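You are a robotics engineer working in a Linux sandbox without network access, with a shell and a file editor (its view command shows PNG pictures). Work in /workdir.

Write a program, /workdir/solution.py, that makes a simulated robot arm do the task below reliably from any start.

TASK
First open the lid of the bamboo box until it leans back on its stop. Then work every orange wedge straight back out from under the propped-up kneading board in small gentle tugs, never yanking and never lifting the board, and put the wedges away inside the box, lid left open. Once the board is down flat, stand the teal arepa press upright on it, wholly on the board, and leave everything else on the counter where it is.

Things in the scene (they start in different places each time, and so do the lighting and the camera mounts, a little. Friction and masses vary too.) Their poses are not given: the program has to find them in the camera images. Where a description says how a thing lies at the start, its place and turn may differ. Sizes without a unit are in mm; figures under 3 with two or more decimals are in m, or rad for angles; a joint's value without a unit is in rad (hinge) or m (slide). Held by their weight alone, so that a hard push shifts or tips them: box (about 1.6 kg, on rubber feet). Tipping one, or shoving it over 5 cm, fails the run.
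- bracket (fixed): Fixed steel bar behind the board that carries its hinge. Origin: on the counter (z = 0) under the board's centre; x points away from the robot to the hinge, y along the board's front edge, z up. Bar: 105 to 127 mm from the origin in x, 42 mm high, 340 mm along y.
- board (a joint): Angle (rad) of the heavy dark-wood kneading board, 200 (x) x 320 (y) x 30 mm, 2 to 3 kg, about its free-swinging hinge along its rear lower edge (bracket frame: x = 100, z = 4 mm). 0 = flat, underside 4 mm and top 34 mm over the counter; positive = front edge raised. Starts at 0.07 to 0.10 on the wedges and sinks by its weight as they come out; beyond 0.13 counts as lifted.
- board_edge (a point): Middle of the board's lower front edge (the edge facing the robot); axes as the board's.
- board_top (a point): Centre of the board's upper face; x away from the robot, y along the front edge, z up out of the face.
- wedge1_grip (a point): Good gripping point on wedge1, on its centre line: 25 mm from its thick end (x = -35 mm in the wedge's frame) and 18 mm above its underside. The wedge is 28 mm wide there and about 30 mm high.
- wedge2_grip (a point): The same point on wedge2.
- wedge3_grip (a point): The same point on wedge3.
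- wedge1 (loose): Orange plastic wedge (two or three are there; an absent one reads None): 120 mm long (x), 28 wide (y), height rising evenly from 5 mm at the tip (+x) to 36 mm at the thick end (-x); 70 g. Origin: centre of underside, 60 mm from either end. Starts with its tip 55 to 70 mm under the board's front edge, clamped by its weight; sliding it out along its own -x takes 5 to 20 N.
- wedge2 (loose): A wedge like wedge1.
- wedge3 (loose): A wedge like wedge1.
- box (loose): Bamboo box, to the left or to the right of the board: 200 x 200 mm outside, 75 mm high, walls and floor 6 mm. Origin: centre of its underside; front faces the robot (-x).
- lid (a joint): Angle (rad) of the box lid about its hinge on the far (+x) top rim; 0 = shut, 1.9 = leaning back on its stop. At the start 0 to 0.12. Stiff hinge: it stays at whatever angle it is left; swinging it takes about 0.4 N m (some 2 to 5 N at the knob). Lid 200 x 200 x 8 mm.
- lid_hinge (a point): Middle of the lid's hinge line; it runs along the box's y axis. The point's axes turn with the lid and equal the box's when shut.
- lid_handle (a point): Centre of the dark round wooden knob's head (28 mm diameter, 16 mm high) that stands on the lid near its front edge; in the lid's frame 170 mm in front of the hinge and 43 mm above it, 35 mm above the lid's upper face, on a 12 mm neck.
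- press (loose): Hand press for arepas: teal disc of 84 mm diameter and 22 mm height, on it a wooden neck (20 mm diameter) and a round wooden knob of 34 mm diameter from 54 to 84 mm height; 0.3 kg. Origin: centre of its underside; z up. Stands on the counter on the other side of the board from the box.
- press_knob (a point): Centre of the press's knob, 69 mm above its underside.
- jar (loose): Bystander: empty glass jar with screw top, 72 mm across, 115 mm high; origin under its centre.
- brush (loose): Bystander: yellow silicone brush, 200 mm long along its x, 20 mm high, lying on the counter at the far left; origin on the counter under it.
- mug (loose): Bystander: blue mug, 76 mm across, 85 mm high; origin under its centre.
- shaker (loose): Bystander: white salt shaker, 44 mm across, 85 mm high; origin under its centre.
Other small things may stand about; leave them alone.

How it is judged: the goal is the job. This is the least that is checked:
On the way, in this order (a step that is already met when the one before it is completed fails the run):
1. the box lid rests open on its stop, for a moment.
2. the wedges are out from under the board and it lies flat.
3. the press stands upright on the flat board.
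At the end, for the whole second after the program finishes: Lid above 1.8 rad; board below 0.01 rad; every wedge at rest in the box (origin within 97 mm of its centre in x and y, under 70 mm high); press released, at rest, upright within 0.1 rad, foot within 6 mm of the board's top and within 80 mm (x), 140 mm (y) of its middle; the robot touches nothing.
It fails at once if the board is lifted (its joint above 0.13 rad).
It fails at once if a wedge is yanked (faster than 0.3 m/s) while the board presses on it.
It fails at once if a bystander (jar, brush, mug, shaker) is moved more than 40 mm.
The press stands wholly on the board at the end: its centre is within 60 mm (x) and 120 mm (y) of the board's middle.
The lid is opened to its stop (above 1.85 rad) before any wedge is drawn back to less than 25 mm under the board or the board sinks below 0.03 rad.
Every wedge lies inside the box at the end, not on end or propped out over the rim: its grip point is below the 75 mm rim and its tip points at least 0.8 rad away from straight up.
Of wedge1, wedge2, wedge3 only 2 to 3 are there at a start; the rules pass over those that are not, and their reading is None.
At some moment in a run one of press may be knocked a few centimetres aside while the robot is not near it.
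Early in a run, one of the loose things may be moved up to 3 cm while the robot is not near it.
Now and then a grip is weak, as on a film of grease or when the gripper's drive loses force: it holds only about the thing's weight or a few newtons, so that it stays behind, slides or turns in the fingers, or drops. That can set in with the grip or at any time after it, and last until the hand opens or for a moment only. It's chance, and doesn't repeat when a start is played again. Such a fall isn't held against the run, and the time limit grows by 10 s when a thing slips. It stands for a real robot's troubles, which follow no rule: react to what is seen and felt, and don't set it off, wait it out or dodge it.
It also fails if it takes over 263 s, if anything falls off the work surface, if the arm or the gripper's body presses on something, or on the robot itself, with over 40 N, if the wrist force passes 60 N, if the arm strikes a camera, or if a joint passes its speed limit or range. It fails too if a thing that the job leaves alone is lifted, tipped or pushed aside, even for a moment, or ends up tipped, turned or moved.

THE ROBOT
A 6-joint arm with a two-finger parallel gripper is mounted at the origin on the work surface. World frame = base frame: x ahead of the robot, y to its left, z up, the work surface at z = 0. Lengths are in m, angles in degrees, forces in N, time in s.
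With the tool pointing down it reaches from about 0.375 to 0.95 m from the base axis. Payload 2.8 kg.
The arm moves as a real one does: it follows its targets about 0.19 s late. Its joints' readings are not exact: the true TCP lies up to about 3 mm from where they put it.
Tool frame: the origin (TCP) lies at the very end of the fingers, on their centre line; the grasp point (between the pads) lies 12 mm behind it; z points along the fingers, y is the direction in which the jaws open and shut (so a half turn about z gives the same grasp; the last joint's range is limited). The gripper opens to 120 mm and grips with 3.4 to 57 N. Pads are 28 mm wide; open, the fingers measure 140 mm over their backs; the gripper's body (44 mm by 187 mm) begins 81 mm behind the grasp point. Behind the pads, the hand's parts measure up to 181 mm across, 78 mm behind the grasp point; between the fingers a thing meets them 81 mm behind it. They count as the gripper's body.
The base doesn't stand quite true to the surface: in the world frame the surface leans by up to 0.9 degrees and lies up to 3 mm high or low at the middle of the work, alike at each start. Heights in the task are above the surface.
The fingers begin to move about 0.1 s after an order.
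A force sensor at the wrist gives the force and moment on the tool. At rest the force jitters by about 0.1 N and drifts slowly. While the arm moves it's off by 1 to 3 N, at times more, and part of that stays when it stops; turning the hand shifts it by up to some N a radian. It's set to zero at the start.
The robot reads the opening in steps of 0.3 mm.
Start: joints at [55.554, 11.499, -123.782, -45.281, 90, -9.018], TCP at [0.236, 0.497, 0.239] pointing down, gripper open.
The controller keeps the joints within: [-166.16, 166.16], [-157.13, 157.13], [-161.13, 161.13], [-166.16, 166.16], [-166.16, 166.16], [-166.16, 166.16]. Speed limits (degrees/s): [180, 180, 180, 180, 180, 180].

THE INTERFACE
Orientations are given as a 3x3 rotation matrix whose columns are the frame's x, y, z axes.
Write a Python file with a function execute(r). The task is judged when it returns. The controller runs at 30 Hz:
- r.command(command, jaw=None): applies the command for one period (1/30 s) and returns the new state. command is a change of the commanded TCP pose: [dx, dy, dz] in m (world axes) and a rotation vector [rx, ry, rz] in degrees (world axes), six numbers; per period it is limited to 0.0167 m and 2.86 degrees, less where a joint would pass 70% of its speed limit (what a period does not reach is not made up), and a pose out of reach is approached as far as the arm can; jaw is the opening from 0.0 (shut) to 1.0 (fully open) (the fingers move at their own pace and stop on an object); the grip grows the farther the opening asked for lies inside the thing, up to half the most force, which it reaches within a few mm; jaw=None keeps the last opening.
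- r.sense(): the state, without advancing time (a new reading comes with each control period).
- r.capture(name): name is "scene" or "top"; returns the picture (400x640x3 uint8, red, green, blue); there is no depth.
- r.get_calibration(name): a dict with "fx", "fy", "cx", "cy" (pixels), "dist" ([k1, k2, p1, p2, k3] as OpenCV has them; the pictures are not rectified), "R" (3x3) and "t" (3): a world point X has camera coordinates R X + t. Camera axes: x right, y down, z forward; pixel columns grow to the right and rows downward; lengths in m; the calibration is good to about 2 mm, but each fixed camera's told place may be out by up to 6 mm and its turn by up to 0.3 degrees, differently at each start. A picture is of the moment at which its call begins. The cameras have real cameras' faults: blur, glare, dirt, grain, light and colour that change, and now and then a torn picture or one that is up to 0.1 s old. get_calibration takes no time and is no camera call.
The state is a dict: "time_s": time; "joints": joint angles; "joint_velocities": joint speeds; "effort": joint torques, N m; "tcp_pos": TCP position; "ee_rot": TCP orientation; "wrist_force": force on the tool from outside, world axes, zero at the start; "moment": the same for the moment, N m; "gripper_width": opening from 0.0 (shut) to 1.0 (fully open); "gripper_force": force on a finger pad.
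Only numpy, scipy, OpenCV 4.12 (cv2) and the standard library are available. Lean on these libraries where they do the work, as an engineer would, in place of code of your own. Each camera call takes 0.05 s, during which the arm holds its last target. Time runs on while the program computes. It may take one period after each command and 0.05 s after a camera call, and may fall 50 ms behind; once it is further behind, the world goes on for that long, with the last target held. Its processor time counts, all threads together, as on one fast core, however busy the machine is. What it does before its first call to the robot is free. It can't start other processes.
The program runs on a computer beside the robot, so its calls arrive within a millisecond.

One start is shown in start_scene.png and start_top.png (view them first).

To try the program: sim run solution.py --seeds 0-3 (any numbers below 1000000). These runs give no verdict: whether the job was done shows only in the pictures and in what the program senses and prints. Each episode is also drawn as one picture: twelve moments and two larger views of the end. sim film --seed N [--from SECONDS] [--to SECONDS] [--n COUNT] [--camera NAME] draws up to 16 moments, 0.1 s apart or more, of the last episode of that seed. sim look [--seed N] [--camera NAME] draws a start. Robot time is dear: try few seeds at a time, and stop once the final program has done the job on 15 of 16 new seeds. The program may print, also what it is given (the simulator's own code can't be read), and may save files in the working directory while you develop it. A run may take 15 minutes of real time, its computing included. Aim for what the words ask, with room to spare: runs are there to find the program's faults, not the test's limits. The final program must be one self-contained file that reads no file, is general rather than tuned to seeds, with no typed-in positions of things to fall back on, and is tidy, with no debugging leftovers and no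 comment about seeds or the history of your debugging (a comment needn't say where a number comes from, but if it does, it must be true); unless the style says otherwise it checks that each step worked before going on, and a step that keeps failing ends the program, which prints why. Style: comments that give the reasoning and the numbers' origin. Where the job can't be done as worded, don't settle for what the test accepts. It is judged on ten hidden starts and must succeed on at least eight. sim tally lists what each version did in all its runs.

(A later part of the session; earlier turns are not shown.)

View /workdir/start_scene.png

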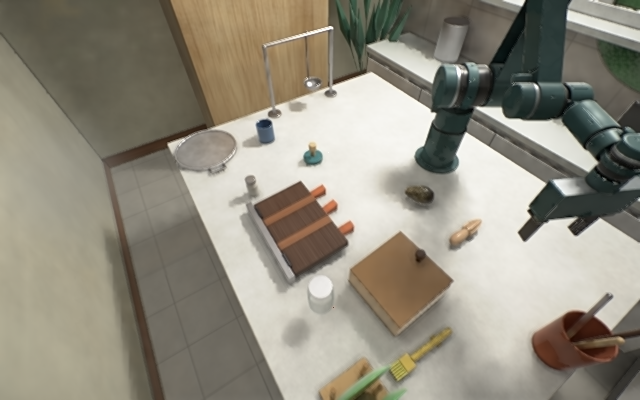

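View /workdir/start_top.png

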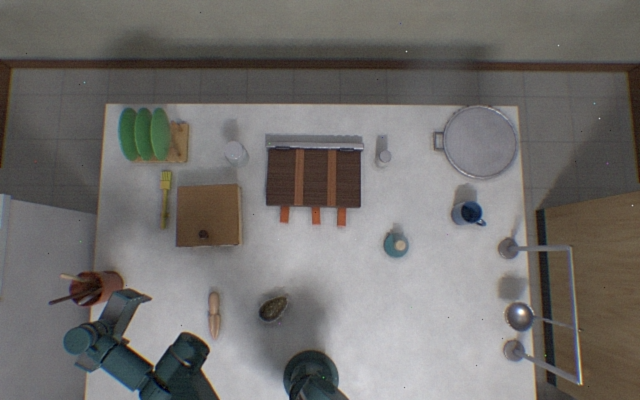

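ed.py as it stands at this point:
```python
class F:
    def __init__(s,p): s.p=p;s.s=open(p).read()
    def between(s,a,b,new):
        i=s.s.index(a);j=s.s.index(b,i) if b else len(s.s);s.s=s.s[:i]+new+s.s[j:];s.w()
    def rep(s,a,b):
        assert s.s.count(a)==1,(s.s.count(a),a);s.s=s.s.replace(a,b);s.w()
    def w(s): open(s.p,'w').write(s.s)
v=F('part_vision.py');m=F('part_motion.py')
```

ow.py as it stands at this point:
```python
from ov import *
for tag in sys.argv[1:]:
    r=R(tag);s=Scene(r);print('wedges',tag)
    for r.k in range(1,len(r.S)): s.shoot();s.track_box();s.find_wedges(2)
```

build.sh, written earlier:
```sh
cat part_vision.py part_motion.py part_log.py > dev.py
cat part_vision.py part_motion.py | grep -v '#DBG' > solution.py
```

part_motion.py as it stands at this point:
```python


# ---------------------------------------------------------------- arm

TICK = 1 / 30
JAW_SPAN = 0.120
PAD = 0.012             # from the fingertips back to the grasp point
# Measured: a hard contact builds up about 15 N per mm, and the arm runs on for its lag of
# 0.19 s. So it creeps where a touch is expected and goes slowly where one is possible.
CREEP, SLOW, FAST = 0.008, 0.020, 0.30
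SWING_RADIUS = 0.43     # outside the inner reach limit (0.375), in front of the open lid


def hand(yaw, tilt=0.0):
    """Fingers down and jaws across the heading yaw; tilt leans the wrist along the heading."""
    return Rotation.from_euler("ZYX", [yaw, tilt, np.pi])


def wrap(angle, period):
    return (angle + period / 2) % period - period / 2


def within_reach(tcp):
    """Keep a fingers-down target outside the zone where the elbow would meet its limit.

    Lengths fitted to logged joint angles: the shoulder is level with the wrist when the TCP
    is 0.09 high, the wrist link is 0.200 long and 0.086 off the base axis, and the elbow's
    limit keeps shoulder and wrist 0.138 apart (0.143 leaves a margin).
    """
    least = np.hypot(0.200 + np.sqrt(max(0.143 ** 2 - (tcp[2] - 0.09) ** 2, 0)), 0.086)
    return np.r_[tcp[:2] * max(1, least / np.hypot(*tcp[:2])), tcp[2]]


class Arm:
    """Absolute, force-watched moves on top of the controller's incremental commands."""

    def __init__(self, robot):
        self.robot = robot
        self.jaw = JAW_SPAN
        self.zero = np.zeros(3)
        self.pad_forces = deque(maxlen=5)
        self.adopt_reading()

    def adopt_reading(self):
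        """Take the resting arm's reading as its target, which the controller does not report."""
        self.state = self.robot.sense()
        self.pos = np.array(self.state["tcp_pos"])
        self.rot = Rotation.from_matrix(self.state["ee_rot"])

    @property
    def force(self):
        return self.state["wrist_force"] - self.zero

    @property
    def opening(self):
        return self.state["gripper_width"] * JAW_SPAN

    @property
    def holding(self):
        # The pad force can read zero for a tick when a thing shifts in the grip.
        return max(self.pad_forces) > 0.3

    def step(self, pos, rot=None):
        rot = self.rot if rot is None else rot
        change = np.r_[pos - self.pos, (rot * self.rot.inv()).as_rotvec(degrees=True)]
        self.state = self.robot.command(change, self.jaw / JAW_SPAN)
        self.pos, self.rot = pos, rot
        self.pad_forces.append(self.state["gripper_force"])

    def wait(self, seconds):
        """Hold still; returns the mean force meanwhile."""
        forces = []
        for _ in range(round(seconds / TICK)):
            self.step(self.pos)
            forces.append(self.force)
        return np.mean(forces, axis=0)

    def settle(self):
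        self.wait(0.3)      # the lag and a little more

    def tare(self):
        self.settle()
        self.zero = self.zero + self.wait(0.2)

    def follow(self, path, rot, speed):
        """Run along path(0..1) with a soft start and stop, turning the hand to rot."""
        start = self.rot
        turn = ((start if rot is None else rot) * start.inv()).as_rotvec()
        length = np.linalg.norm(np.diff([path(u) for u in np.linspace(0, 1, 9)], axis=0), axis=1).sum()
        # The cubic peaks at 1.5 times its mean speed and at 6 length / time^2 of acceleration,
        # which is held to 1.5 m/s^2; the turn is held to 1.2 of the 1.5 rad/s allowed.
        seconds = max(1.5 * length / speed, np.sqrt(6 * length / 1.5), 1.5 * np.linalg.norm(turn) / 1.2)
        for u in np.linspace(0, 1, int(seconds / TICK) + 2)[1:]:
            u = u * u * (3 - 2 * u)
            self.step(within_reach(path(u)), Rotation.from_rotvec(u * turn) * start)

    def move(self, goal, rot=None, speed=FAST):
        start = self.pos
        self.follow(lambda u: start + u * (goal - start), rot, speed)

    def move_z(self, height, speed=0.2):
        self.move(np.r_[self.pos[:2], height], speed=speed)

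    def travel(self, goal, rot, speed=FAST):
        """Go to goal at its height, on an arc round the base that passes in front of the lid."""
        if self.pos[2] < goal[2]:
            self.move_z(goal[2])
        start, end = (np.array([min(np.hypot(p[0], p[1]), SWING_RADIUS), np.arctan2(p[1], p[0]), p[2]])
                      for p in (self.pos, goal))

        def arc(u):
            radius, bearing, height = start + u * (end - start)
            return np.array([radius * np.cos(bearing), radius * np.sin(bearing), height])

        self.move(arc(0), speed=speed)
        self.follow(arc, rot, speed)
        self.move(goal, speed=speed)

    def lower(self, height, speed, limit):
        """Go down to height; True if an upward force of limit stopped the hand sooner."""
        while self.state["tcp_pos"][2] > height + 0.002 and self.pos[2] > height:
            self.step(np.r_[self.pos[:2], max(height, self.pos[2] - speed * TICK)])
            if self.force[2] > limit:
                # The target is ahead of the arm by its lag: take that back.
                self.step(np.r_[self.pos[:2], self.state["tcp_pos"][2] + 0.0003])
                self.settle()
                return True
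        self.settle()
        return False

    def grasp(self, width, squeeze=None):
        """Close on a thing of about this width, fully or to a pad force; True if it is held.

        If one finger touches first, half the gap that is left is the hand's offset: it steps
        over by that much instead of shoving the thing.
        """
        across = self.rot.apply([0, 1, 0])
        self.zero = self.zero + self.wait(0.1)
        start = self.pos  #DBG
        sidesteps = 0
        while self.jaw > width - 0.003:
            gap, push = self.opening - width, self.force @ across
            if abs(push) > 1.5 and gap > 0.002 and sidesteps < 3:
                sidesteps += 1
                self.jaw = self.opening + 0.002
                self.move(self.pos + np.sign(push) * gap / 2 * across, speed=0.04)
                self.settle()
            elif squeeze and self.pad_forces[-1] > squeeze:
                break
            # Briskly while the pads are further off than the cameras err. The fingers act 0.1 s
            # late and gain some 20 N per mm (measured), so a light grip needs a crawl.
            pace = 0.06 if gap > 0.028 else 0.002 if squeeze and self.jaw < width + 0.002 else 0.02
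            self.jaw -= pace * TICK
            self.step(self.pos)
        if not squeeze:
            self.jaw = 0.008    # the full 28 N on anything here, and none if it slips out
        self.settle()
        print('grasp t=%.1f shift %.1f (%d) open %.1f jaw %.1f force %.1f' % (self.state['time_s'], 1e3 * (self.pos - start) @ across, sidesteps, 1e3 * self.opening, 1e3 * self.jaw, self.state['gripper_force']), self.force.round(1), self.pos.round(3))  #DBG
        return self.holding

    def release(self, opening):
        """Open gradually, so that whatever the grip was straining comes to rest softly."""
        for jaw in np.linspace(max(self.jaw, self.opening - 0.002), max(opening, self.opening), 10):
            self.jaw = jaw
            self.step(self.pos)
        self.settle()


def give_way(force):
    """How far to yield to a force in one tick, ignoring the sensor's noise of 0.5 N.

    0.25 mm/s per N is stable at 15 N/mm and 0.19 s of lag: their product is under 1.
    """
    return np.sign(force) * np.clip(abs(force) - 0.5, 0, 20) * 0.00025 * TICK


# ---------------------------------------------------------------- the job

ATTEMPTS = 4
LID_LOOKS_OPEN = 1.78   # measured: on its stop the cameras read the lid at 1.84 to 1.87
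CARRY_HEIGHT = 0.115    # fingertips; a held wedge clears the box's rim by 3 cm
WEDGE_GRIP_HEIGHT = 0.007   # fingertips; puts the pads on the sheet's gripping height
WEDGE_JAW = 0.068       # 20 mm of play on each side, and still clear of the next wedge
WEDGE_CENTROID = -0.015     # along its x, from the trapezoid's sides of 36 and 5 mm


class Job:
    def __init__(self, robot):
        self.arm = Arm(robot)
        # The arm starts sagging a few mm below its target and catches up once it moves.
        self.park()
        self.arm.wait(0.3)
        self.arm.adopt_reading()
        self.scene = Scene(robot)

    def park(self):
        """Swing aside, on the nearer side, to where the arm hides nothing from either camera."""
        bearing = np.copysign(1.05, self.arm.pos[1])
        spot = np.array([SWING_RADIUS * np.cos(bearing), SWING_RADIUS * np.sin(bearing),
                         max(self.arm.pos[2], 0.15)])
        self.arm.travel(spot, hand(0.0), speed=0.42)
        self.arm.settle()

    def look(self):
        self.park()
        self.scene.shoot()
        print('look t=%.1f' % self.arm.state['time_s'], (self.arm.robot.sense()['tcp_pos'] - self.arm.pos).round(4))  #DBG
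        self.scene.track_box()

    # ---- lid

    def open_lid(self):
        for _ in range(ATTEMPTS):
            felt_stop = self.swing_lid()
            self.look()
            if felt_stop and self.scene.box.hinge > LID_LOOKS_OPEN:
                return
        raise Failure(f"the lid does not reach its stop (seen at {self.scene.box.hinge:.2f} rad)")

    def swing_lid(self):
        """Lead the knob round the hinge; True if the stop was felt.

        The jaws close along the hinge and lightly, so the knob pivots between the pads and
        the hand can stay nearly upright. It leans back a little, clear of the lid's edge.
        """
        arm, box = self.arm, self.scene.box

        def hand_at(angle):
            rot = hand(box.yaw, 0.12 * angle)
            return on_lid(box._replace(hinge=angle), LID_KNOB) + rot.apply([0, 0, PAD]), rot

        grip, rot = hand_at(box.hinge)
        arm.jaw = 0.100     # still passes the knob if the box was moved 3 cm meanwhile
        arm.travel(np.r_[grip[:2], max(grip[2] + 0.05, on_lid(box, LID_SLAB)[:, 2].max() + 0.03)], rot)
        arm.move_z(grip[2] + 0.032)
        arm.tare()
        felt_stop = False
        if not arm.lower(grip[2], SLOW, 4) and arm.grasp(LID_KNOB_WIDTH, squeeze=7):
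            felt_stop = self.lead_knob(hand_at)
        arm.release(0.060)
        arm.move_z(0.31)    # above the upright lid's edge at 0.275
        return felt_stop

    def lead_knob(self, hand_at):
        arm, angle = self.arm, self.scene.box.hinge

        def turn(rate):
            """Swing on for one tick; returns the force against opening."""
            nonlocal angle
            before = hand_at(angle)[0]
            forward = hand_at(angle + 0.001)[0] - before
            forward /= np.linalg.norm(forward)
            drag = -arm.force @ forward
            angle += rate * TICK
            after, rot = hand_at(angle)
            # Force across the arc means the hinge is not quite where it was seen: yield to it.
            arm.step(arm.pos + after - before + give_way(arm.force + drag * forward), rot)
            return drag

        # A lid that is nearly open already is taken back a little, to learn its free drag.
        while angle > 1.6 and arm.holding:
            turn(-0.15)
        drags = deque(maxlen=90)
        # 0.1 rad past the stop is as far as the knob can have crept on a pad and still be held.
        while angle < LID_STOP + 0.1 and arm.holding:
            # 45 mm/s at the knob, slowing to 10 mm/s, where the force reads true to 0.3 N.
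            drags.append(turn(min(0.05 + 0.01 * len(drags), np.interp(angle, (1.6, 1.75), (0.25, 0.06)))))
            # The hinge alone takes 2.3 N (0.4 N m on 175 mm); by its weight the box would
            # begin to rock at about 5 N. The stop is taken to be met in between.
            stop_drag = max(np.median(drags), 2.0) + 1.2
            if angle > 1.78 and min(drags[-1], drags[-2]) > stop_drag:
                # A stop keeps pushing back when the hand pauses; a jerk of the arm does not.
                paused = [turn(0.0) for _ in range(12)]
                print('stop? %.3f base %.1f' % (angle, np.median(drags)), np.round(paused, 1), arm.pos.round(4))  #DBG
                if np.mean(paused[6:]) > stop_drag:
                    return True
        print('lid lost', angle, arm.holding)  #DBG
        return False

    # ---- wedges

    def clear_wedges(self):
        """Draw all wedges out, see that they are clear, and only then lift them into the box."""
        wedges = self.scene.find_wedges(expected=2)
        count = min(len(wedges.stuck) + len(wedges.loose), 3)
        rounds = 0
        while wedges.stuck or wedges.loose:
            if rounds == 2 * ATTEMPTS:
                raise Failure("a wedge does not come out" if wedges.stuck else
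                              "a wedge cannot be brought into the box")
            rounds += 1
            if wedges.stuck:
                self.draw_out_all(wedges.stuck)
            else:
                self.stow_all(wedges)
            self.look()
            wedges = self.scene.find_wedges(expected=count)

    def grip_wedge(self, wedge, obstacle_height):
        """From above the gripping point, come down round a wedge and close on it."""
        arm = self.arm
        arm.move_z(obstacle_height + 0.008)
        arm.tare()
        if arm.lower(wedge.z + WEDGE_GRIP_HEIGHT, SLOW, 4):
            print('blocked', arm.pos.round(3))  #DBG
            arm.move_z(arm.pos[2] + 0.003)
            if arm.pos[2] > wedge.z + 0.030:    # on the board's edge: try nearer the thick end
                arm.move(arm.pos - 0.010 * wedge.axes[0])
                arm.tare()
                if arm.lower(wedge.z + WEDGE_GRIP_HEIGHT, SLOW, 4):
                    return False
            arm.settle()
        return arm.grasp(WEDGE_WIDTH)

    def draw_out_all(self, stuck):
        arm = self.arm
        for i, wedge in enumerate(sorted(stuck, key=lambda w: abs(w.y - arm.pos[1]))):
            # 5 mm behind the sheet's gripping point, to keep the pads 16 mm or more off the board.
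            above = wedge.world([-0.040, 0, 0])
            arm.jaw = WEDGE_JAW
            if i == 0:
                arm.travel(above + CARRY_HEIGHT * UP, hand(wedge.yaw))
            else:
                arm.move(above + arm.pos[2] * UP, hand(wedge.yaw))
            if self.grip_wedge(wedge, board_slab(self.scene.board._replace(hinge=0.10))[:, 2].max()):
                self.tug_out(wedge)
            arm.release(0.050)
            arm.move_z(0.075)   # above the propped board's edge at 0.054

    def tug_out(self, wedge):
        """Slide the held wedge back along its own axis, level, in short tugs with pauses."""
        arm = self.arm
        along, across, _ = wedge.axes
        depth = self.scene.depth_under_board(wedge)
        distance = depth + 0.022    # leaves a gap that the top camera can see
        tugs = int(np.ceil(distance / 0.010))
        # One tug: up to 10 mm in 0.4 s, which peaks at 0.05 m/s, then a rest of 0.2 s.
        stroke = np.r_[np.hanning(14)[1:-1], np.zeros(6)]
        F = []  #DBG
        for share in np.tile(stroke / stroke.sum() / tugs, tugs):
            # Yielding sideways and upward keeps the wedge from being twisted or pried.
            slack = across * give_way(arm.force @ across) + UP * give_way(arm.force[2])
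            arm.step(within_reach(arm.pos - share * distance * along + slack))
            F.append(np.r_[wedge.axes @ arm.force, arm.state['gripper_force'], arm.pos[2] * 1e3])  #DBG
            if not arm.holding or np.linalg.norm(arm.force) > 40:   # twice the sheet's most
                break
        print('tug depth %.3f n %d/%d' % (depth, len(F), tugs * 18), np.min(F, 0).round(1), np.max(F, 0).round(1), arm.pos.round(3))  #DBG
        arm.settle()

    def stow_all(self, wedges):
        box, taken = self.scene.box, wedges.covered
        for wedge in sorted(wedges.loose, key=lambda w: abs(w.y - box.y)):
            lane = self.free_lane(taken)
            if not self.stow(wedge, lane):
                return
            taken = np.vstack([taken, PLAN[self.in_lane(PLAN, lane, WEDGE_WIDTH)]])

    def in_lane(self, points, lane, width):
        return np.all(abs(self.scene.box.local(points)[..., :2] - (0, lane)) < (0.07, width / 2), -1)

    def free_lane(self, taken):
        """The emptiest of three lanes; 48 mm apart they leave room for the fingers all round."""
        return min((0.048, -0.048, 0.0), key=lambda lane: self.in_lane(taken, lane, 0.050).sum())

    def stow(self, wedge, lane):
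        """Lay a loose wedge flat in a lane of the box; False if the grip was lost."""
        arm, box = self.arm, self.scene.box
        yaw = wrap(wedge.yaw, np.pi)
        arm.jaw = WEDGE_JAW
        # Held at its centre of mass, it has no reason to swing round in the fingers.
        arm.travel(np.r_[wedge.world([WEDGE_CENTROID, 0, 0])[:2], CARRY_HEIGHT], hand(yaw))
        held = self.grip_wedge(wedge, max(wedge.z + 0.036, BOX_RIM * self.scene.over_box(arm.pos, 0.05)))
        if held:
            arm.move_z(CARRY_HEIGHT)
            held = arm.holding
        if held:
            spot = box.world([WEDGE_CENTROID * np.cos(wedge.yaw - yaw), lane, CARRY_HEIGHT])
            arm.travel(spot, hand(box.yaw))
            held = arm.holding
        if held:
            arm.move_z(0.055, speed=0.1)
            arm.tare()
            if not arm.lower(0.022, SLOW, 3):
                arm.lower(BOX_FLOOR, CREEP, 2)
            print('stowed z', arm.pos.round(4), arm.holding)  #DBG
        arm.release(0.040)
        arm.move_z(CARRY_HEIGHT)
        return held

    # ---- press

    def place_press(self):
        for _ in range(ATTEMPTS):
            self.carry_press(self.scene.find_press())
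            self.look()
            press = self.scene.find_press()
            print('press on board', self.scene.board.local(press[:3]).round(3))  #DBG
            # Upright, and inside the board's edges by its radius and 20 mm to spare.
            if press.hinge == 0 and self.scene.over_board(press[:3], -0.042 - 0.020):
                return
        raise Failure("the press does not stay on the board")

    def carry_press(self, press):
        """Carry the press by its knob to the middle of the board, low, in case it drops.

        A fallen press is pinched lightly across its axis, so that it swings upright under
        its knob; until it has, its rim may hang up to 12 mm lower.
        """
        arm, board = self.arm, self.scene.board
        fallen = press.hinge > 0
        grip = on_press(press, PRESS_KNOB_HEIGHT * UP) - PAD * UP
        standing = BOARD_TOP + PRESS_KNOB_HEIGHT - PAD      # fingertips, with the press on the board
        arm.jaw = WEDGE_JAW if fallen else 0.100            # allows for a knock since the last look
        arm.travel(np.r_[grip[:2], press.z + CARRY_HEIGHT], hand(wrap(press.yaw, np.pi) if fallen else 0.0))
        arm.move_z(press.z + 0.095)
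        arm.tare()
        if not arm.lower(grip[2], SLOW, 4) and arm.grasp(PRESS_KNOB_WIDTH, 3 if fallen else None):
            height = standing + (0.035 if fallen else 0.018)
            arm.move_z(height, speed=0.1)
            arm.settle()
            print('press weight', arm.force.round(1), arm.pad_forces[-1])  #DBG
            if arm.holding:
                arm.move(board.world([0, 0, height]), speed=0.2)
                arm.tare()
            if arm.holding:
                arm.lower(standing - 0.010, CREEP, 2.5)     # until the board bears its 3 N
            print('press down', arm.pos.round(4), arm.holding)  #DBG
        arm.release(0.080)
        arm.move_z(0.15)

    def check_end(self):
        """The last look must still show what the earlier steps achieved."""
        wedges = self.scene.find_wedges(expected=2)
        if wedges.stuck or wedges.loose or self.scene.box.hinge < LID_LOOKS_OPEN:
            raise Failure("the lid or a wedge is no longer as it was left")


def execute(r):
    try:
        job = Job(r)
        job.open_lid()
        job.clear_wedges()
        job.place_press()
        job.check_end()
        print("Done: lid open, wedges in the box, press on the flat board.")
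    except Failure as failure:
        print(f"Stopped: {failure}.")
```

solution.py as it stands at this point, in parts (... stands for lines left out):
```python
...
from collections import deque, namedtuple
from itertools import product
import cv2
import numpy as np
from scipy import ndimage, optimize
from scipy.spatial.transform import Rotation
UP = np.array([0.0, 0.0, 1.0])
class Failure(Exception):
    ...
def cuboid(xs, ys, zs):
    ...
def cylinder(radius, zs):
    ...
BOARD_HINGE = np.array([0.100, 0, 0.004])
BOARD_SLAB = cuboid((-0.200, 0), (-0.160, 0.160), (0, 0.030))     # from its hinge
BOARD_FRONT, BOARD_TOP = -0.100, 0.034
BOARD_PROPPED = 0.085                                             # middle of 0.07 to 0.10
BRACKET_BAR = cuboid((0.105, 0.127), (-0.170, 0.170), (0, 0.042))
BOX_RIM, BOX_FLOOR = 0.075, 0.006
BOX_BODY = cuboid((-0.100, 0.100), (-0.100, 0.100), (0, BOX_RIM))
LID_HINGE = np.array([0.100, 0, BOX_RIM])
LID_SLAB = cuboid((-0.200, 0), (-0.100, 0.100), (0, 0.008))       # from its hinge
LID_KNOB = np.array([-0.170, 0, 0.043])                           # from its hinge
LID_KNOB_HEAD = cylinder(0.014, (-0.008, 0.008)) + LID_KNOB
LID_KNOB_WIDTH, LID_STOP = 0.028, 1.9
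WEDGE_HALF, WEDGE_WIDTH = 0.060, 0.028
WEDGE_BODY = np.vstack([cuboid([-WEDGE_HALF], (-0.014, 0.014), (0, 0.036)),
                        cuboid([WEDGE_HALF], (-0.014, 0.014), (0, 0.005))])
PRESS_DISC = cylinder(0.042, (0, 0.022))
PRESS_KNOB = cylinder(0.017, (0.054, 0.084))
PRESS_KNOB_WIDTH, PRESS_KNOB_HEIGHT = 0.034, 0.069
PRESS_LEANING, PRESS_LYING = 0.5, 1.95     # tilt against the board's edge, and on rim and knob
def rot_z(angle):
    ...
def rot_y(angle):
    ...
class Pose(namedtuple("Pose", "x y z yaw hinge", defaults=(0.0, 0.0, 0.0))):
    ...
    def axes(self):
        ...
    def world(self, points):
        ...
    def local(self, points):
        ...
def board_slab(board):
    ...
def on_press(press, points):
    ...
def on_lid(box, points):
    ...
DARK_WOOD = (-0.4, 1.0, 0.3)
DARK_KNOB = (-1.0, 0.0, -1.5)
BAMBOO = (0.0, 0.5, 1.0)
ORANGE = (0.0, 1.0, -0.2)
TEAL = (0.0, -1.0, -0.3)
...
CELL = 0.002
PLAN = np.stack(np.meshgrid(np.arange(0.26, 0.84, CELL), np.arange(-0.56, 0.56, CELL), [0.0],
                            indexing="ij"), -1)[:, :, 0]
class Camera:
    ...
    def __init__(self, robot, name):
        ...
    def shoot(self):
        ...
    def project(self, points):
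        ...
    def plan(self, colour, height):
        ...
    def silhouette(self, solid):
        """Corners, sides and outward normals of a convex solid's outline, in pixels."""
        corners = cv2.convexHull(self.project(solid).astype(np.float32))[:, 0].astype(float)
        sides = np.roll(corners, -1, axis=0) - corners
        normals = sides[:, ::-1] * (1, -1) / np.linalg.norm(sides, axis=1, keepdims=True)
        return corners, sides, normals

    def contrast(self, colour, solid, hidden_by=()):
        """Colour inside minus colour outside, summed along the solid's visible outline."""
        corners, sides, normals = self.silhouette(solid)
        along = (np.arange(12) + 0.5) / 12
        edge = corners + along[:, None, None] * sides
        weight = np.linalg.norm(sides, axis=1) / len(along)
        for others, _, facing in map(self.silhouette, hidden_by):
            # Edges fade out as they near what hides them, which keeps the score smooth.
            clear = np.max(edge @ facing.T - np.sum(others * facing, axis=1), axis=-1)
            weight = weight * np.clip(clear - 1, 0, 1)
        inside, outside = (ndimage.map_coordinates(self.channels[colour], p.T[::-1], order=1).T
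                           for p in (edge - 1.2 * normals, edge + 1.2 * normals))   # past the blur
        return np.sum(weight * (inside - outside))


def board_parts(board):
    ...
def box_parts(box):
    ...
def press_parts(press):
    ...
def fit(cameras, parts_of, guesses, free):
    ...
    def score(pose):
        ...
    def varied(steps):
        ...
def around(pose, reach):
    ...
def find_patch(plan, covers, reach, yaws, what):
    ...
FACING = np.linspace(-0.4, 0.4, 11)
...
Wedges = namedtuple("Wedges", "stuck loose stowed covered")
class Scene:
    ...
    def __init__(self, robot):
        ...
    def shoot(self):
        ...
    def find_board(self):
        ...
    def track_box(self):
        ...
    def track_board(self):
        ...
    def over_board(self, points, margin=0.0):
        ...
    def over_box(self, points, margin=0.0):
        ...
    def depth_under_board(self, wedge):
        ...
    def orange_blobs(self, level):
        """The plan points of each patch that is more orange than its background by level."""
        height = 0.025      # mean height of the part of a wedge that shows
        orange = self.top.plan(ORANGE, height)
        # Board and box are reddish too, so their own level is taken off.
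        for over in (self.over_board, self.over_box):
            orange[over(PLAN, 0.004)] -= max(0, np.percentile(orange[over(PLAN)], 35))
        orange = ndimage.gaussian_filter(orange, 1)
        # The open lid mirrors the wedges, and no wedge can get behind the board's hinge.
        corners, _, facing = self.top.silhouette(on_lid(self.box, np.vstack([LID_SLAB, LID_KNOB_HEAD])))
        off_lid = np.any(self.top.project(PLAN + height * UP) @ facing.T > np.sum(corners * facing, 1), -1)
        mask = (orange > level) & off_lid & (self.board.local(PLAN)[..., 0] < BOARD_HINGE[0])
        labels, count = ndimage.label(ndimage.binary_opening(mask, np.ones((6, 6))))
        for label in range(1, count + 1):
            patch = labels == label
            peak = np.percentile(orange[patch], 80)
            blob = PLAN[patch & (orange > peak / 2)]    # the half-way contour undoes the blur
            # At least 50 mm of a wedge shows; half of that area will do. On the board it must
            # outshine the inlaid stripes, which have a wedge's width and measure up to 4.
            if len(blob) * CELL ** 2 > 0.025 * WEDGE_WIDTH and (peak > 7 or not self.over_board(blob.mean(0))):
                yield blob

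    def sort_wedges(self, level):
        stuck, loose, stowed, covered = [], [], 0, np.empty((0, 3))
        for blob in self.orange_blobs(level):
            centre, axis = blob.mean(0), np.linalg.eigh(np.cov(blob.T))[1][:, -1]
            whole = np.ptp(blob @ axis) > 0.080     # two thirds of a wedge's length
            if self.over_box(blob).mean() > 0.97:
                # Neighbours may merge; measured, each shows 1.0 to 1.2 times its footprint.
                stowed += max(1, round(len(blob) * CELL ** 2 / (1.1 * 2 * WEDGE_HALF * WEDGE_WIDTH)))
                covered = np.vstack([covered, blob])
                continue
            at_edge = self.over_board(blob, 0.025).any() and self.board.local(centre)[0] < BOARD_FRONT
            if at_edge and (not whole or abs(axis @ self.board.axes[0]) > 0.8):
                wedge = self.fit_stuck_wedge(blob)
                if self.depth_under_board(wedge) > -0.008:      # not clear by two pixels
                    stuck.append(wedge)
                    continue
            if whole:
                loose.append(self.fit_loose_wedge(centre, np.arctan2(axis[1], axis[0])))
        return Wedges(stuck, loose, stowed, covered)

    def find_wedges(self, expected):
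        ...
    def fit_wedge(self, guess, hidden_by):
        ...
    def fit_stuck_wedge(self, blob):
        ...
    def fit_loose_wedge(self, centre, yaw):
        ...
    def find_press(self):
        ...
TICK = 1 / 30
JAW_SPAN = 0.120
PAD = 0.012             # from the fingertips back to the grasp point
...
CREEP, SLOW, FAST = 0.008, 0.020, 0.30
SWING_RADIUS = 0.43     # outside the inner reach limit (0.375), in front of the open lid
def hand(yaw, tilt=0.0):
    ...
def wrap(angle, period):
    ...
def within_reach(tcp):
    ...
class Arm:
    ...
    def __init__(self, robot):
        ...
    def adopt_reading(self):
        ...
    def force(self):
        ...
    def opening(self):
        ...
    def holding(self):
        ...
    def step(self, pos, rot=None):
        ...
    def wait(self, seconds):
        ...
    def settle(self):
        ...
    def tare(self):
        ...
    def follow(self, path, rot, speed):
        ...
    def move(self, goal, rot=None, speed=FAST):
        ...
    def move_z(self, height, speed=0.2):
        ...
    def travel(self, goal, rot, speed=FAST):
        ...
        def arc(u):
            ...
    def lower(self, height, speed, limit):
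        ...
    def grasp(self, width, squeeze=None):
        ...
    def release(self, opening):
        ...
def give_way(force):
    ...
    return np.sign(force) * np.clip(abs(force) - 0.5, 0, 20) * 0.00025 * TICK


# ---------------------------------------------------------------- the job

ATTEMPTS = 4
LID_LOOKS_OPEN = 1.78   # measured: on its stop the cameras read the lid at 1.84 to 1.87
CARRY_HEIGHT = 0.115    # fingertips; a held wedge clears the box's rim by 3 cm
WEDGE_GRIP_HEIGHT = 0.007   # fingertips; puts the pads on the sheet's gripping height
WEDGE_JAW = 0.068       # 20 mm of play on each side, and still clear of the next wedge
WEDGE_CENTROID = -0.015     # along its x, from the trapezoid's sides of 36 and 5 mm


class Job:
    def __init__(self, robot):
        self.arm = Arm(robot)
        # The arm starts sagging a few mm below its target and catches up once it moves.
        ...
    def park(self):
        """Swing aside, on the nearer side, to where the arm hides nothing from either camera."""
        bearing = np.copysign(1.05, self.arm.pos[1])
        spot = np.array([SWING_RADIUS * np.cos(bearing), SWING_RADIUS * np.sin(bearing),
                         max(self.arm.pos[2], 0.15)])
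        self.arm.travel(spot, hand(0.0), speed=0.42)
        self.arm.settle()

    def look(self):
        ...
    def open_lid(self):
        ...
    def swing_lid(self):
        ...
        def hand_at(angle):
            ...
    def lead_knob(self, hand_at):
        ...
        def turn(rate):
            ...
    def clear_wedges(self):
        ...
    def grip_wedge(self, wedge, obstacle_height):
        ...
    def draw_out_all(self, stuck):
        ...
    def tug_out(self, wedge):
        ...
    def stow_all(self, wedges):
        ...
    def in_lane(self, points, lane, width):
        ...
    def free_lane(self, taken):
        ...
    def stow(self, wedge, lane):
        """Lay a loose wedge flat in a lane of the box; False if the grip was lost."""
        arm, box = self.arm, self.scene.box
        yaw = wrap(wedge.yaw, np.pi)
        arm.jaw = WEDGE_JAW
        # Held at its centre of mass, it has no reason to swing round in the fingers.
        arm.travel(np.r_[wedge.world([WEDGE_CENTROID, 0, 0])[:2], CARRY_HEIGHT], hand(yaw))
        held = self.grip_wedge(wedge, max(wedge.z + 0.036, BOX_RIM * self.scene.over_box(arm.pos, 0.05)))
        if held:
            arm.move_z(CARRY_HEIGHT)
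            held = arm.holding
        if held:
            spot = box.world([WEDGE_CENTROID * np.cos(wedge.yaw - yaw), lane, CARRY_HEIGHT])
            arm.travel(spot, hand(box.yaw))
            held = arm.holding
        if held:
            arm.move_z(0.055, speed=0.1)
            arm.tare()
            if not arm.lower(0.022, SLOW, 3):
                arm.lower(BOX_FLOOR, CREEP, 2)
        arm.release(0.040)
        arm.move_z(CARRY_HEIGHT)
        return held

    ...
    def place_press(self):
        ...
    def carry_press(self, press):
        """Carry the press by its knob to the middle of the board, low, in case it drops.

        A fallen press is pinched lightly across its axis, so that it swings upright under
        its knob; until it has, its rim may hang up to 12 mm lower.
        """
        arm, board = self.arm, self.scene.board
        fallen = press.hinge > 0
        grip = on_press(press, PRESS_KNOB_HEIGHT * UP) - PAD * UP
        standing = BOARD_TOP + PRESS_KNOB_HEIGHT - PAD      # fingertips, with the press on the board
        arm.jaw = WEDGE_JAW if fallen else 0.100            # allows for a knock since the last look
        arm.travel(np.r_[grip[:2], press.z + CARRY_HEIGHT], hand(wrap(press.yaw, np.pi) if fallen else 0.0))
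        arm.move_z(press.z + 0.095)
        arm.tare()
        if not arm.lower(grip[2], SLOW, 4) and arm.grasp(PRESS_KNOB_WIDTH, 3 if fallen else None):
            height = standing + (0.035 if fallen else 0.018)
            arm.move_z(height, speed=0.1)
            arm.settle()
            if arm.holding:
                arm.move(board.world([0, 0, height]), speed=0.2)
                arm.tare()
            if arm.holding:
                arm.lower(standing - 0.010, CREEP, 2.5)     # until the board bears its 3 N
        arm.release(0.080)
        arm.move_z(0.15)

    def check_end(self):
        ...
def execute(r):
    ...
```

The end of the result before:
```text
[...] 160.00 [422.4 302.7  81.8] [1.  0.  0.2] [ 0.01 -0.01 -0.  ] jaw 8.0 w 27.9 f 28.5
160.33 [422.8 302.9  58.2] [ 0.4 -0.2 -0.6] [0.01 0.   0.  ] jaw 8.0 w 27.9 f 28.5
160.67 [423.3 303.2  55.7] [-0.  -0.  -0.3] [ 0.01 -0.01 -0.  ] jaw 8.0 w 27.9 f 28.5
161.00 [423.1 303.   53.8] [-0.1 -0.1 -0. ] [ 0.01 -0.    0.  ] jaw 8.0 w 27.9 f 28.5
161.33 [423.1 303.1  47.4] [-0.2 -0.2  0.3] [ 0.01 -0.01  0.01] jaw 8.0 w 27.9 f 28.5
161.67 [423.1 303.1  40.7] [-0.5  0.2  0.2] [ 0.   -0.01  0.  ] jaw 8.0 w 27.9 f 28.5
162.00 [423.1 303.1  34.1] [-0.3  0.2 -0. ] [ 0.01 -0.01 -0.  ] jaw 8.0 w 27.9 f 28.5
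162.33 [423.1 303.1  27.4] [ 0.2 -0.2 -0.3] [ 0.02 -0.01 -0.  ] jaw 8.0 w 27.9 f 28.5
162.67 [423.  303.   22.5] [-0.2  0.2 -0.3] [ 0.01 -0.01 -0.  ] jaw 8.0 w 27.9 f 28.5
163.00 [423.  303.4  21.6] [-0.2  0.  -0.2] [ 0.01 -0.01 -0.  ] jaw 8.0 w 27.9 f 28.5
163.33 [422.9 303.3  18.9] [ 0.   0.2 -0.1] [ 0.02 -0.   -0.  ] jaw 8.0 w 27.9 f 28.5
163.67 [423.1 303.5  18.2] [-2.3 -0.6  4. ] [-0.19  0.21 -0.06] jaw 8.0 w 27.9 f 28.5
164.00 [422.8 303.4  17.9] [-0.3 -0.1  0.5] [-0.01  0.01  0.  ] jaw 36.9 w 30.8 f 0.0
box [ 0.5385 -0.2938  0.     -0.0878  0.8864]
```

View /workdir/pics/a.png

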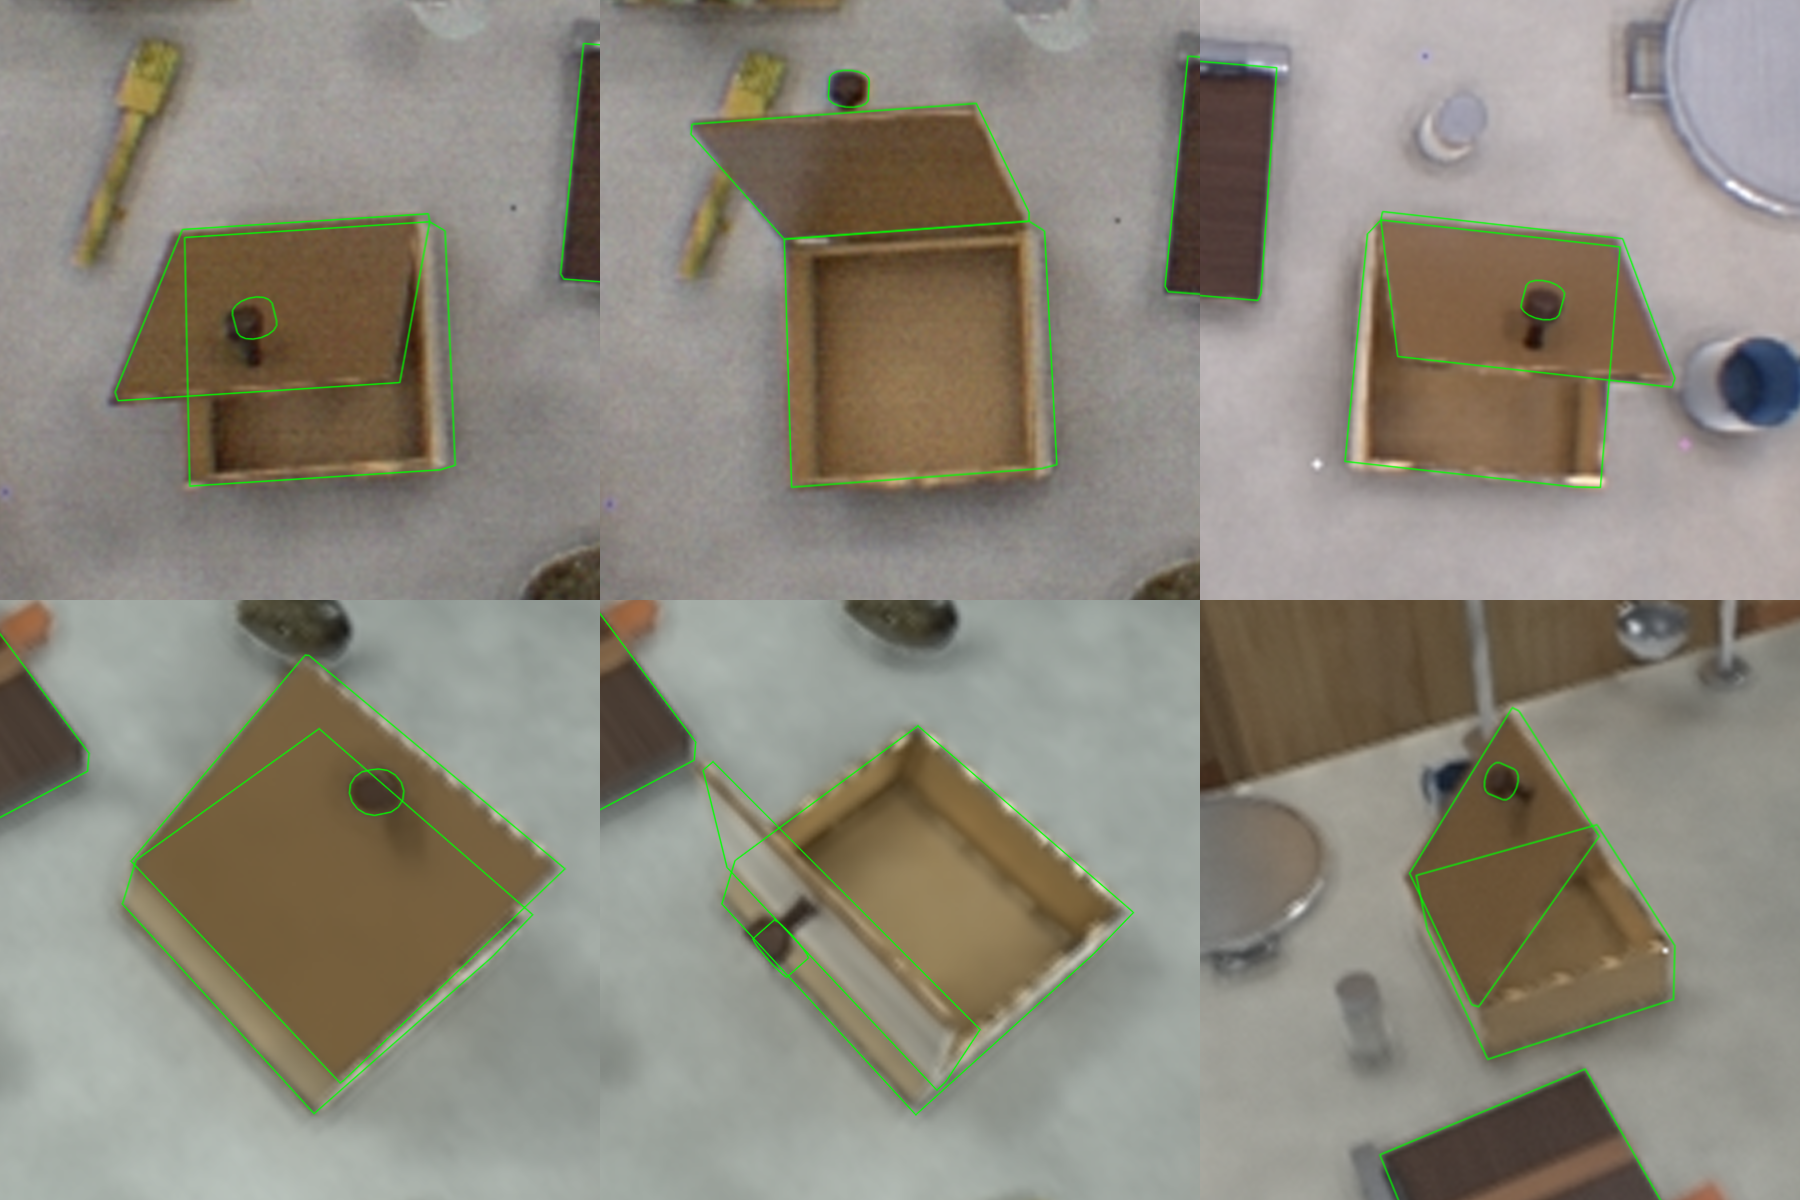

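```bash
cd /workdir; python3 - <<'E'
from ed import *
v.rep("    def contrast(",'''    def in_line_with(self, points, solid):
        """Which points fall inside the solid's outline in the picture."""
        corners, _, normals = self.silhouette(solid)
        return np.all(self.project(points) @ normals.T < np.sum(corners * normals, axis=1), axis=-1)

    def contrast(''')
v.between("        corners, _, facing = self.top.sil","        labels, count",'''        lid = on_lid(self.box, np.vstack([LID_SLAB, LID_KNOB_HEAD]))
        mask = (orange > level) & ~self.top.in_line_with(points, lid)
        mask &= self.board.local(points)[..., 0] < BOARD_HINGE[0]
''')
v.rep("        orange = self.top.plan(ORANGE, height)\n","        points, orange = PLAN + height * UP, self.top.plan(ORANGE, height)\n")
v.rep("blob = PLAN[patch &","blob = points[patch &")
v.rep("            if self.over_box(blob).mean() > 0.97:\n","            # What lies inside the box is seen through its mouth; what is propped on the rim juts out.\n            if self.top.in_line_with(blob, self.box.world(BOX_MOUTH)).mean() > 0.97:\n")
v.rep("LID_HINGE = ","BOX_MOUTH = BOX_BODY[BOX_BODY[:, 2] > 0]\nLID_HINGE = ")
v.rep("            if whole:\n","            if whole or self.over_box(centre, 0.03):    # leaning on the box, it looks shorter\n")
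m.rep("CARRY_HEIGHT = 0.115    # fingertips; a held wedge clears the box's rim by 3 cm","CARRY_HEIGHT = 0.145    # fingertips; a held wedge clears the box's rim even if it hangs tip down")
m.rep("max(self.arm.pos[2], 0.15)","max(self.arm.pos[2], CARRY_HEIGHT)")
m.rep("            arm.move_z(0.055, speed=0.1)\n            arm.tare()\n            if not arm.lower(0.022, SLOW, 3):","            arm.move_z(BOX_RIM)\n            arm.tare()\n            # It should land with the fingertips as high over the floor as they were over the\n            # counter; the last 9 mm are crept, which covers the counter's lean.\n            if not arm.lower(BOX_FLOOR + WEDGE_GRIP_HEIGHT + 0.009, SLOW, 3):")
m.between("        arm.jaw = WEDGE_JAW if fallen","        arm.move_z(press.z",'''        arm.jaw = PRESS_JAW
        arm.travel(np.r_[grip[:2], CARRY_HEIGHT], hand(wrap(press.yaw, np.pi) if fallen else 0.0))
''')
m.rep("arm.move_z(press.z + 0.095)","arm.move_z(press.z + 0.095)     # 11 mm over the knob")
m.rep("WEDGE_CENTROID = ","PRESS_JAW = 0.068       # keeps the 10 mm fingers over the press's own disc, off its neighbours\nWEDGE_CENTROID = ")
m.between("            if arm.holding:\n                arm.move(board.world","            print('press down'",'''            # Jar and shaker stand towards the back, so the press goes in over the front corner.
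            x, y, _ = board.local(grip)
            corner = [] if self.scene.over_board(grip) else [(min(x, -0.085), np.clip(y, -0.12, 0.12))]
            for spot in corner + [(0, 0)]:
                if arm.holding:
                    arm.move(board.world([*spot, height]))
            if arm.holding:
                arm.tare()
                arm.lower(standing - 0.010, CREEP, 2.5)     # until the board bears its 3 N
''')
m.rep("        arm.release(0.080)\n        arm.move_z(0.15)","        arm.release(PRESS_JAW)\n        arm.move_z(CARRY_HEIGHT)")
E
python3 ow.py 14942 23387 01800 16294 01522 | grep wedges | tr '\n' ';'; sh build.sh
cat > part_tip.py <<'E'

def _execute(r):
    job=Job(r);a=job.arm;s=job.scene;p=s.find_press()
    a.jaw=.068;a.travel(p.world([0,0,.2]),hand(0));a.move_z(.057,.08);a.tare();a.grasp(.034);a.move_z(.13)
    if p.y<0:
        a.move(np.array([.45,-.28,.13]),hand(0,1.35));a.move_z(.062,.05)
    else:
        a.move(s.board.world([0,.178,.13]));a.move_z(.106,.05)
    a.settle();a.release(.1);a.wait(1);a.move_z(.2);a.move(a.pos,hand(0))
    job.look()
    f=s.find_press
    def g():
        q=f();print('FOUND',np.round(q,3));return q
    s.find_press=g
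    try: job.place_press()
    except Failure as e: print(e)
E
cat dev.py part_tip.py > tip.py; sim run tip.py --seeds 4,6
```

```text
wedges 14942;wedges 5.5 2 0 0 0.0;wedges 5.5 2 0 0 0.0;wedges 5.5 2 0 0 0.0;wedges 5.5 1 1 0 0.0;wedges 5.5 0 2 0 0.0;wedges 5.5 0 2 0 0.0;wedges 5.5 0 2 0 0.0;wedges 5.5 0 0 2 2.06;wedges 5.5 0 0 2 2.07;wedges 23387;wedges 5.5 2 0 0 0.0;wedges 5.5 2 0 0 0.0;wedges 5.5 1 1 0 0.0;wedges 5.5 0 2 0 0.0;wedges 5.5 0 2 0 0.0;wedges 5.5 0 2 0 0.0;wedges 5.5 0 0 2 2.18;wedges 5.5 0 0 2 2.19;wedges 5.5 0 0 2 2.19;wedges 5.5 0 0 2 2.18;wedges 01800;wedges 5.5 2 0 0 0.0;wedges 5.5 0 2 0 0.0;wedges 5.5 0 0 2 1.92;wedges 16294;wedges 5.5 3 0 0 0.0;wedges 5.5 0 3 0 0.0;wedges 5.5 0 0 3 3.55;wedges 5.5 0 0 3 3.68;wedges 01522;wedges 5.5 3 0 0 0.0;wedges 5.5 0 3 0 0.0;wedges 5.5 0 0 3 3.31;wedges 5.5 0 0 3 3.31;seed 4: stopped at 46.68 s: the force at the wrist passed 60 N (46.68 s, 1.55 s of it while the program computed)
  peaks (forces smoothed over 0.04 s; joint_speed as a share of its limit): {'wrist_N': 60.7, 'joint_speed': 0.51}
  printed:
    match box 0.86
    match board 0.81
    board [ 0.681  0.     0.    -0.066  0.085] [ 0.0061 -0.0021  0.     -0.0103  0.    ]
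    box [ 0.5079  0.3402  0.      0.0352 -0.0153]
    match press 0.94
    press [ 0.5364 -0.258   0.      0.      0.    ] [-0.0015  0.003 ] 634
    grasp t=13.0 shift 0.0 (0) open 33.4 jaw 8.0 force 28.5 [ 0.6 -0.  -1.2] [ 0.536 -0.258  0.057]
    look t=23.9 [ 0.0003 -0.      0.0007]
    box [ 0.5079  0.3402  0.      0.0352 -0.0158]
    match press 0.67
    press [ 0.4167 -0.2865  0.      0.      0.    ] [0.0055 0.0083] 30
    FOUND [ 0.427 -0.278  0.     0.063  1.95 ]
    grasp t=34.9 shift 0.0 (0) open 34.2 jaw 34.1 force 6.0 [0.2 0.1 0.1] [ 0.481 -0.275  0.01 ]
    press weight [0.2 0.4 0.1] 0.0
    press down [ 0.481 -0.275  0.126] False
    look t=39.9 [0.0004 0.0002 0.0004]
    box [ 0.5079  0.3402  0.      0.0347 -0.0145]
    match press 0.65
    press [0.8163 0.5323 0.     0.     0.    ] [-0.008   0.0086] 49
    FOUND [0.807 0.528 0.    1.859 0.5  ]
    press on board [0.09  0.535 0.   ]
    match press 0.65
    press [0.8163 0.5323 0.     0.     0.    ] [-0.008   0.0086] 49
    FOUND [0.807 0.528 0.    1.859 0.5  ]
    log 07223
seed 6: ran (38.61 s, 1.21 s of it while the program computed)
  peaks (forces smoothed over 0.04 s; joint_speed as a share of its limit): {'wrist_N': 5.32, 'joint_speed': 0.34}
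  printed:
    match box 0.95
    match board 0.81
    board [ 0.673 -0.026  0.    -0.013  0.085] [-0.0036 -0.0038  0.     -0.01    0.    ]
    box [ 0.5166 -0.3568  0.     -0.0726  0.026 ]
    match press 0.86
    press [0.4233 0.3951 0.     0.     0.    ] [-0.     -0.0053] 662
    grasp t=10.4 shift 0.0 (0) open 33.4 jaw 8.0 force 28.5 [ 0.  -0.6 -0.1] [0.423 0.395 0.057]
    look t=18.9 [0.0003 0.0002 0.0005]
    box [ 0.5166 -0.3568  0.     -0.0718  0.0252]
    match press 0.91
    press [0.6796 0.2299 0.     0.     0.    ] [-0.0025 -0.0022] 704
    FOUND [0.68 0.23 0.   0.   0.  ]
    grasp t=27.8 shift 0.0 (0) open 33.4 jaw 8.0 force 28.5 [ 0.2 -0.5  0.5] [0.68  0.23  0.057]
    press weight [ 0.1 -0.1 -4.3] 28.49835366010666
    press down [ 0.6727 -0.0263  0.1031] True
    look t=36.4 [0.0002 0.     0.0006]
    box [ 0.5169 -0.357   0.     -0.0745  0.0203]
    match press 0.92
    press [ 0.6757 -0.0263  0.034   0.      0.    ] [0.0021 0.0006] 763
    FOUND [ 0.676 -0.026  0.034  0.     0.   ]
    press on board [0.003 0.    0.034]
    log 16294
seed 4 drawn, picture: /workdir/pics/film_18_4.png
seed 6 drawn, picture: /workdir/pics/film_18_6.png
2 run
```

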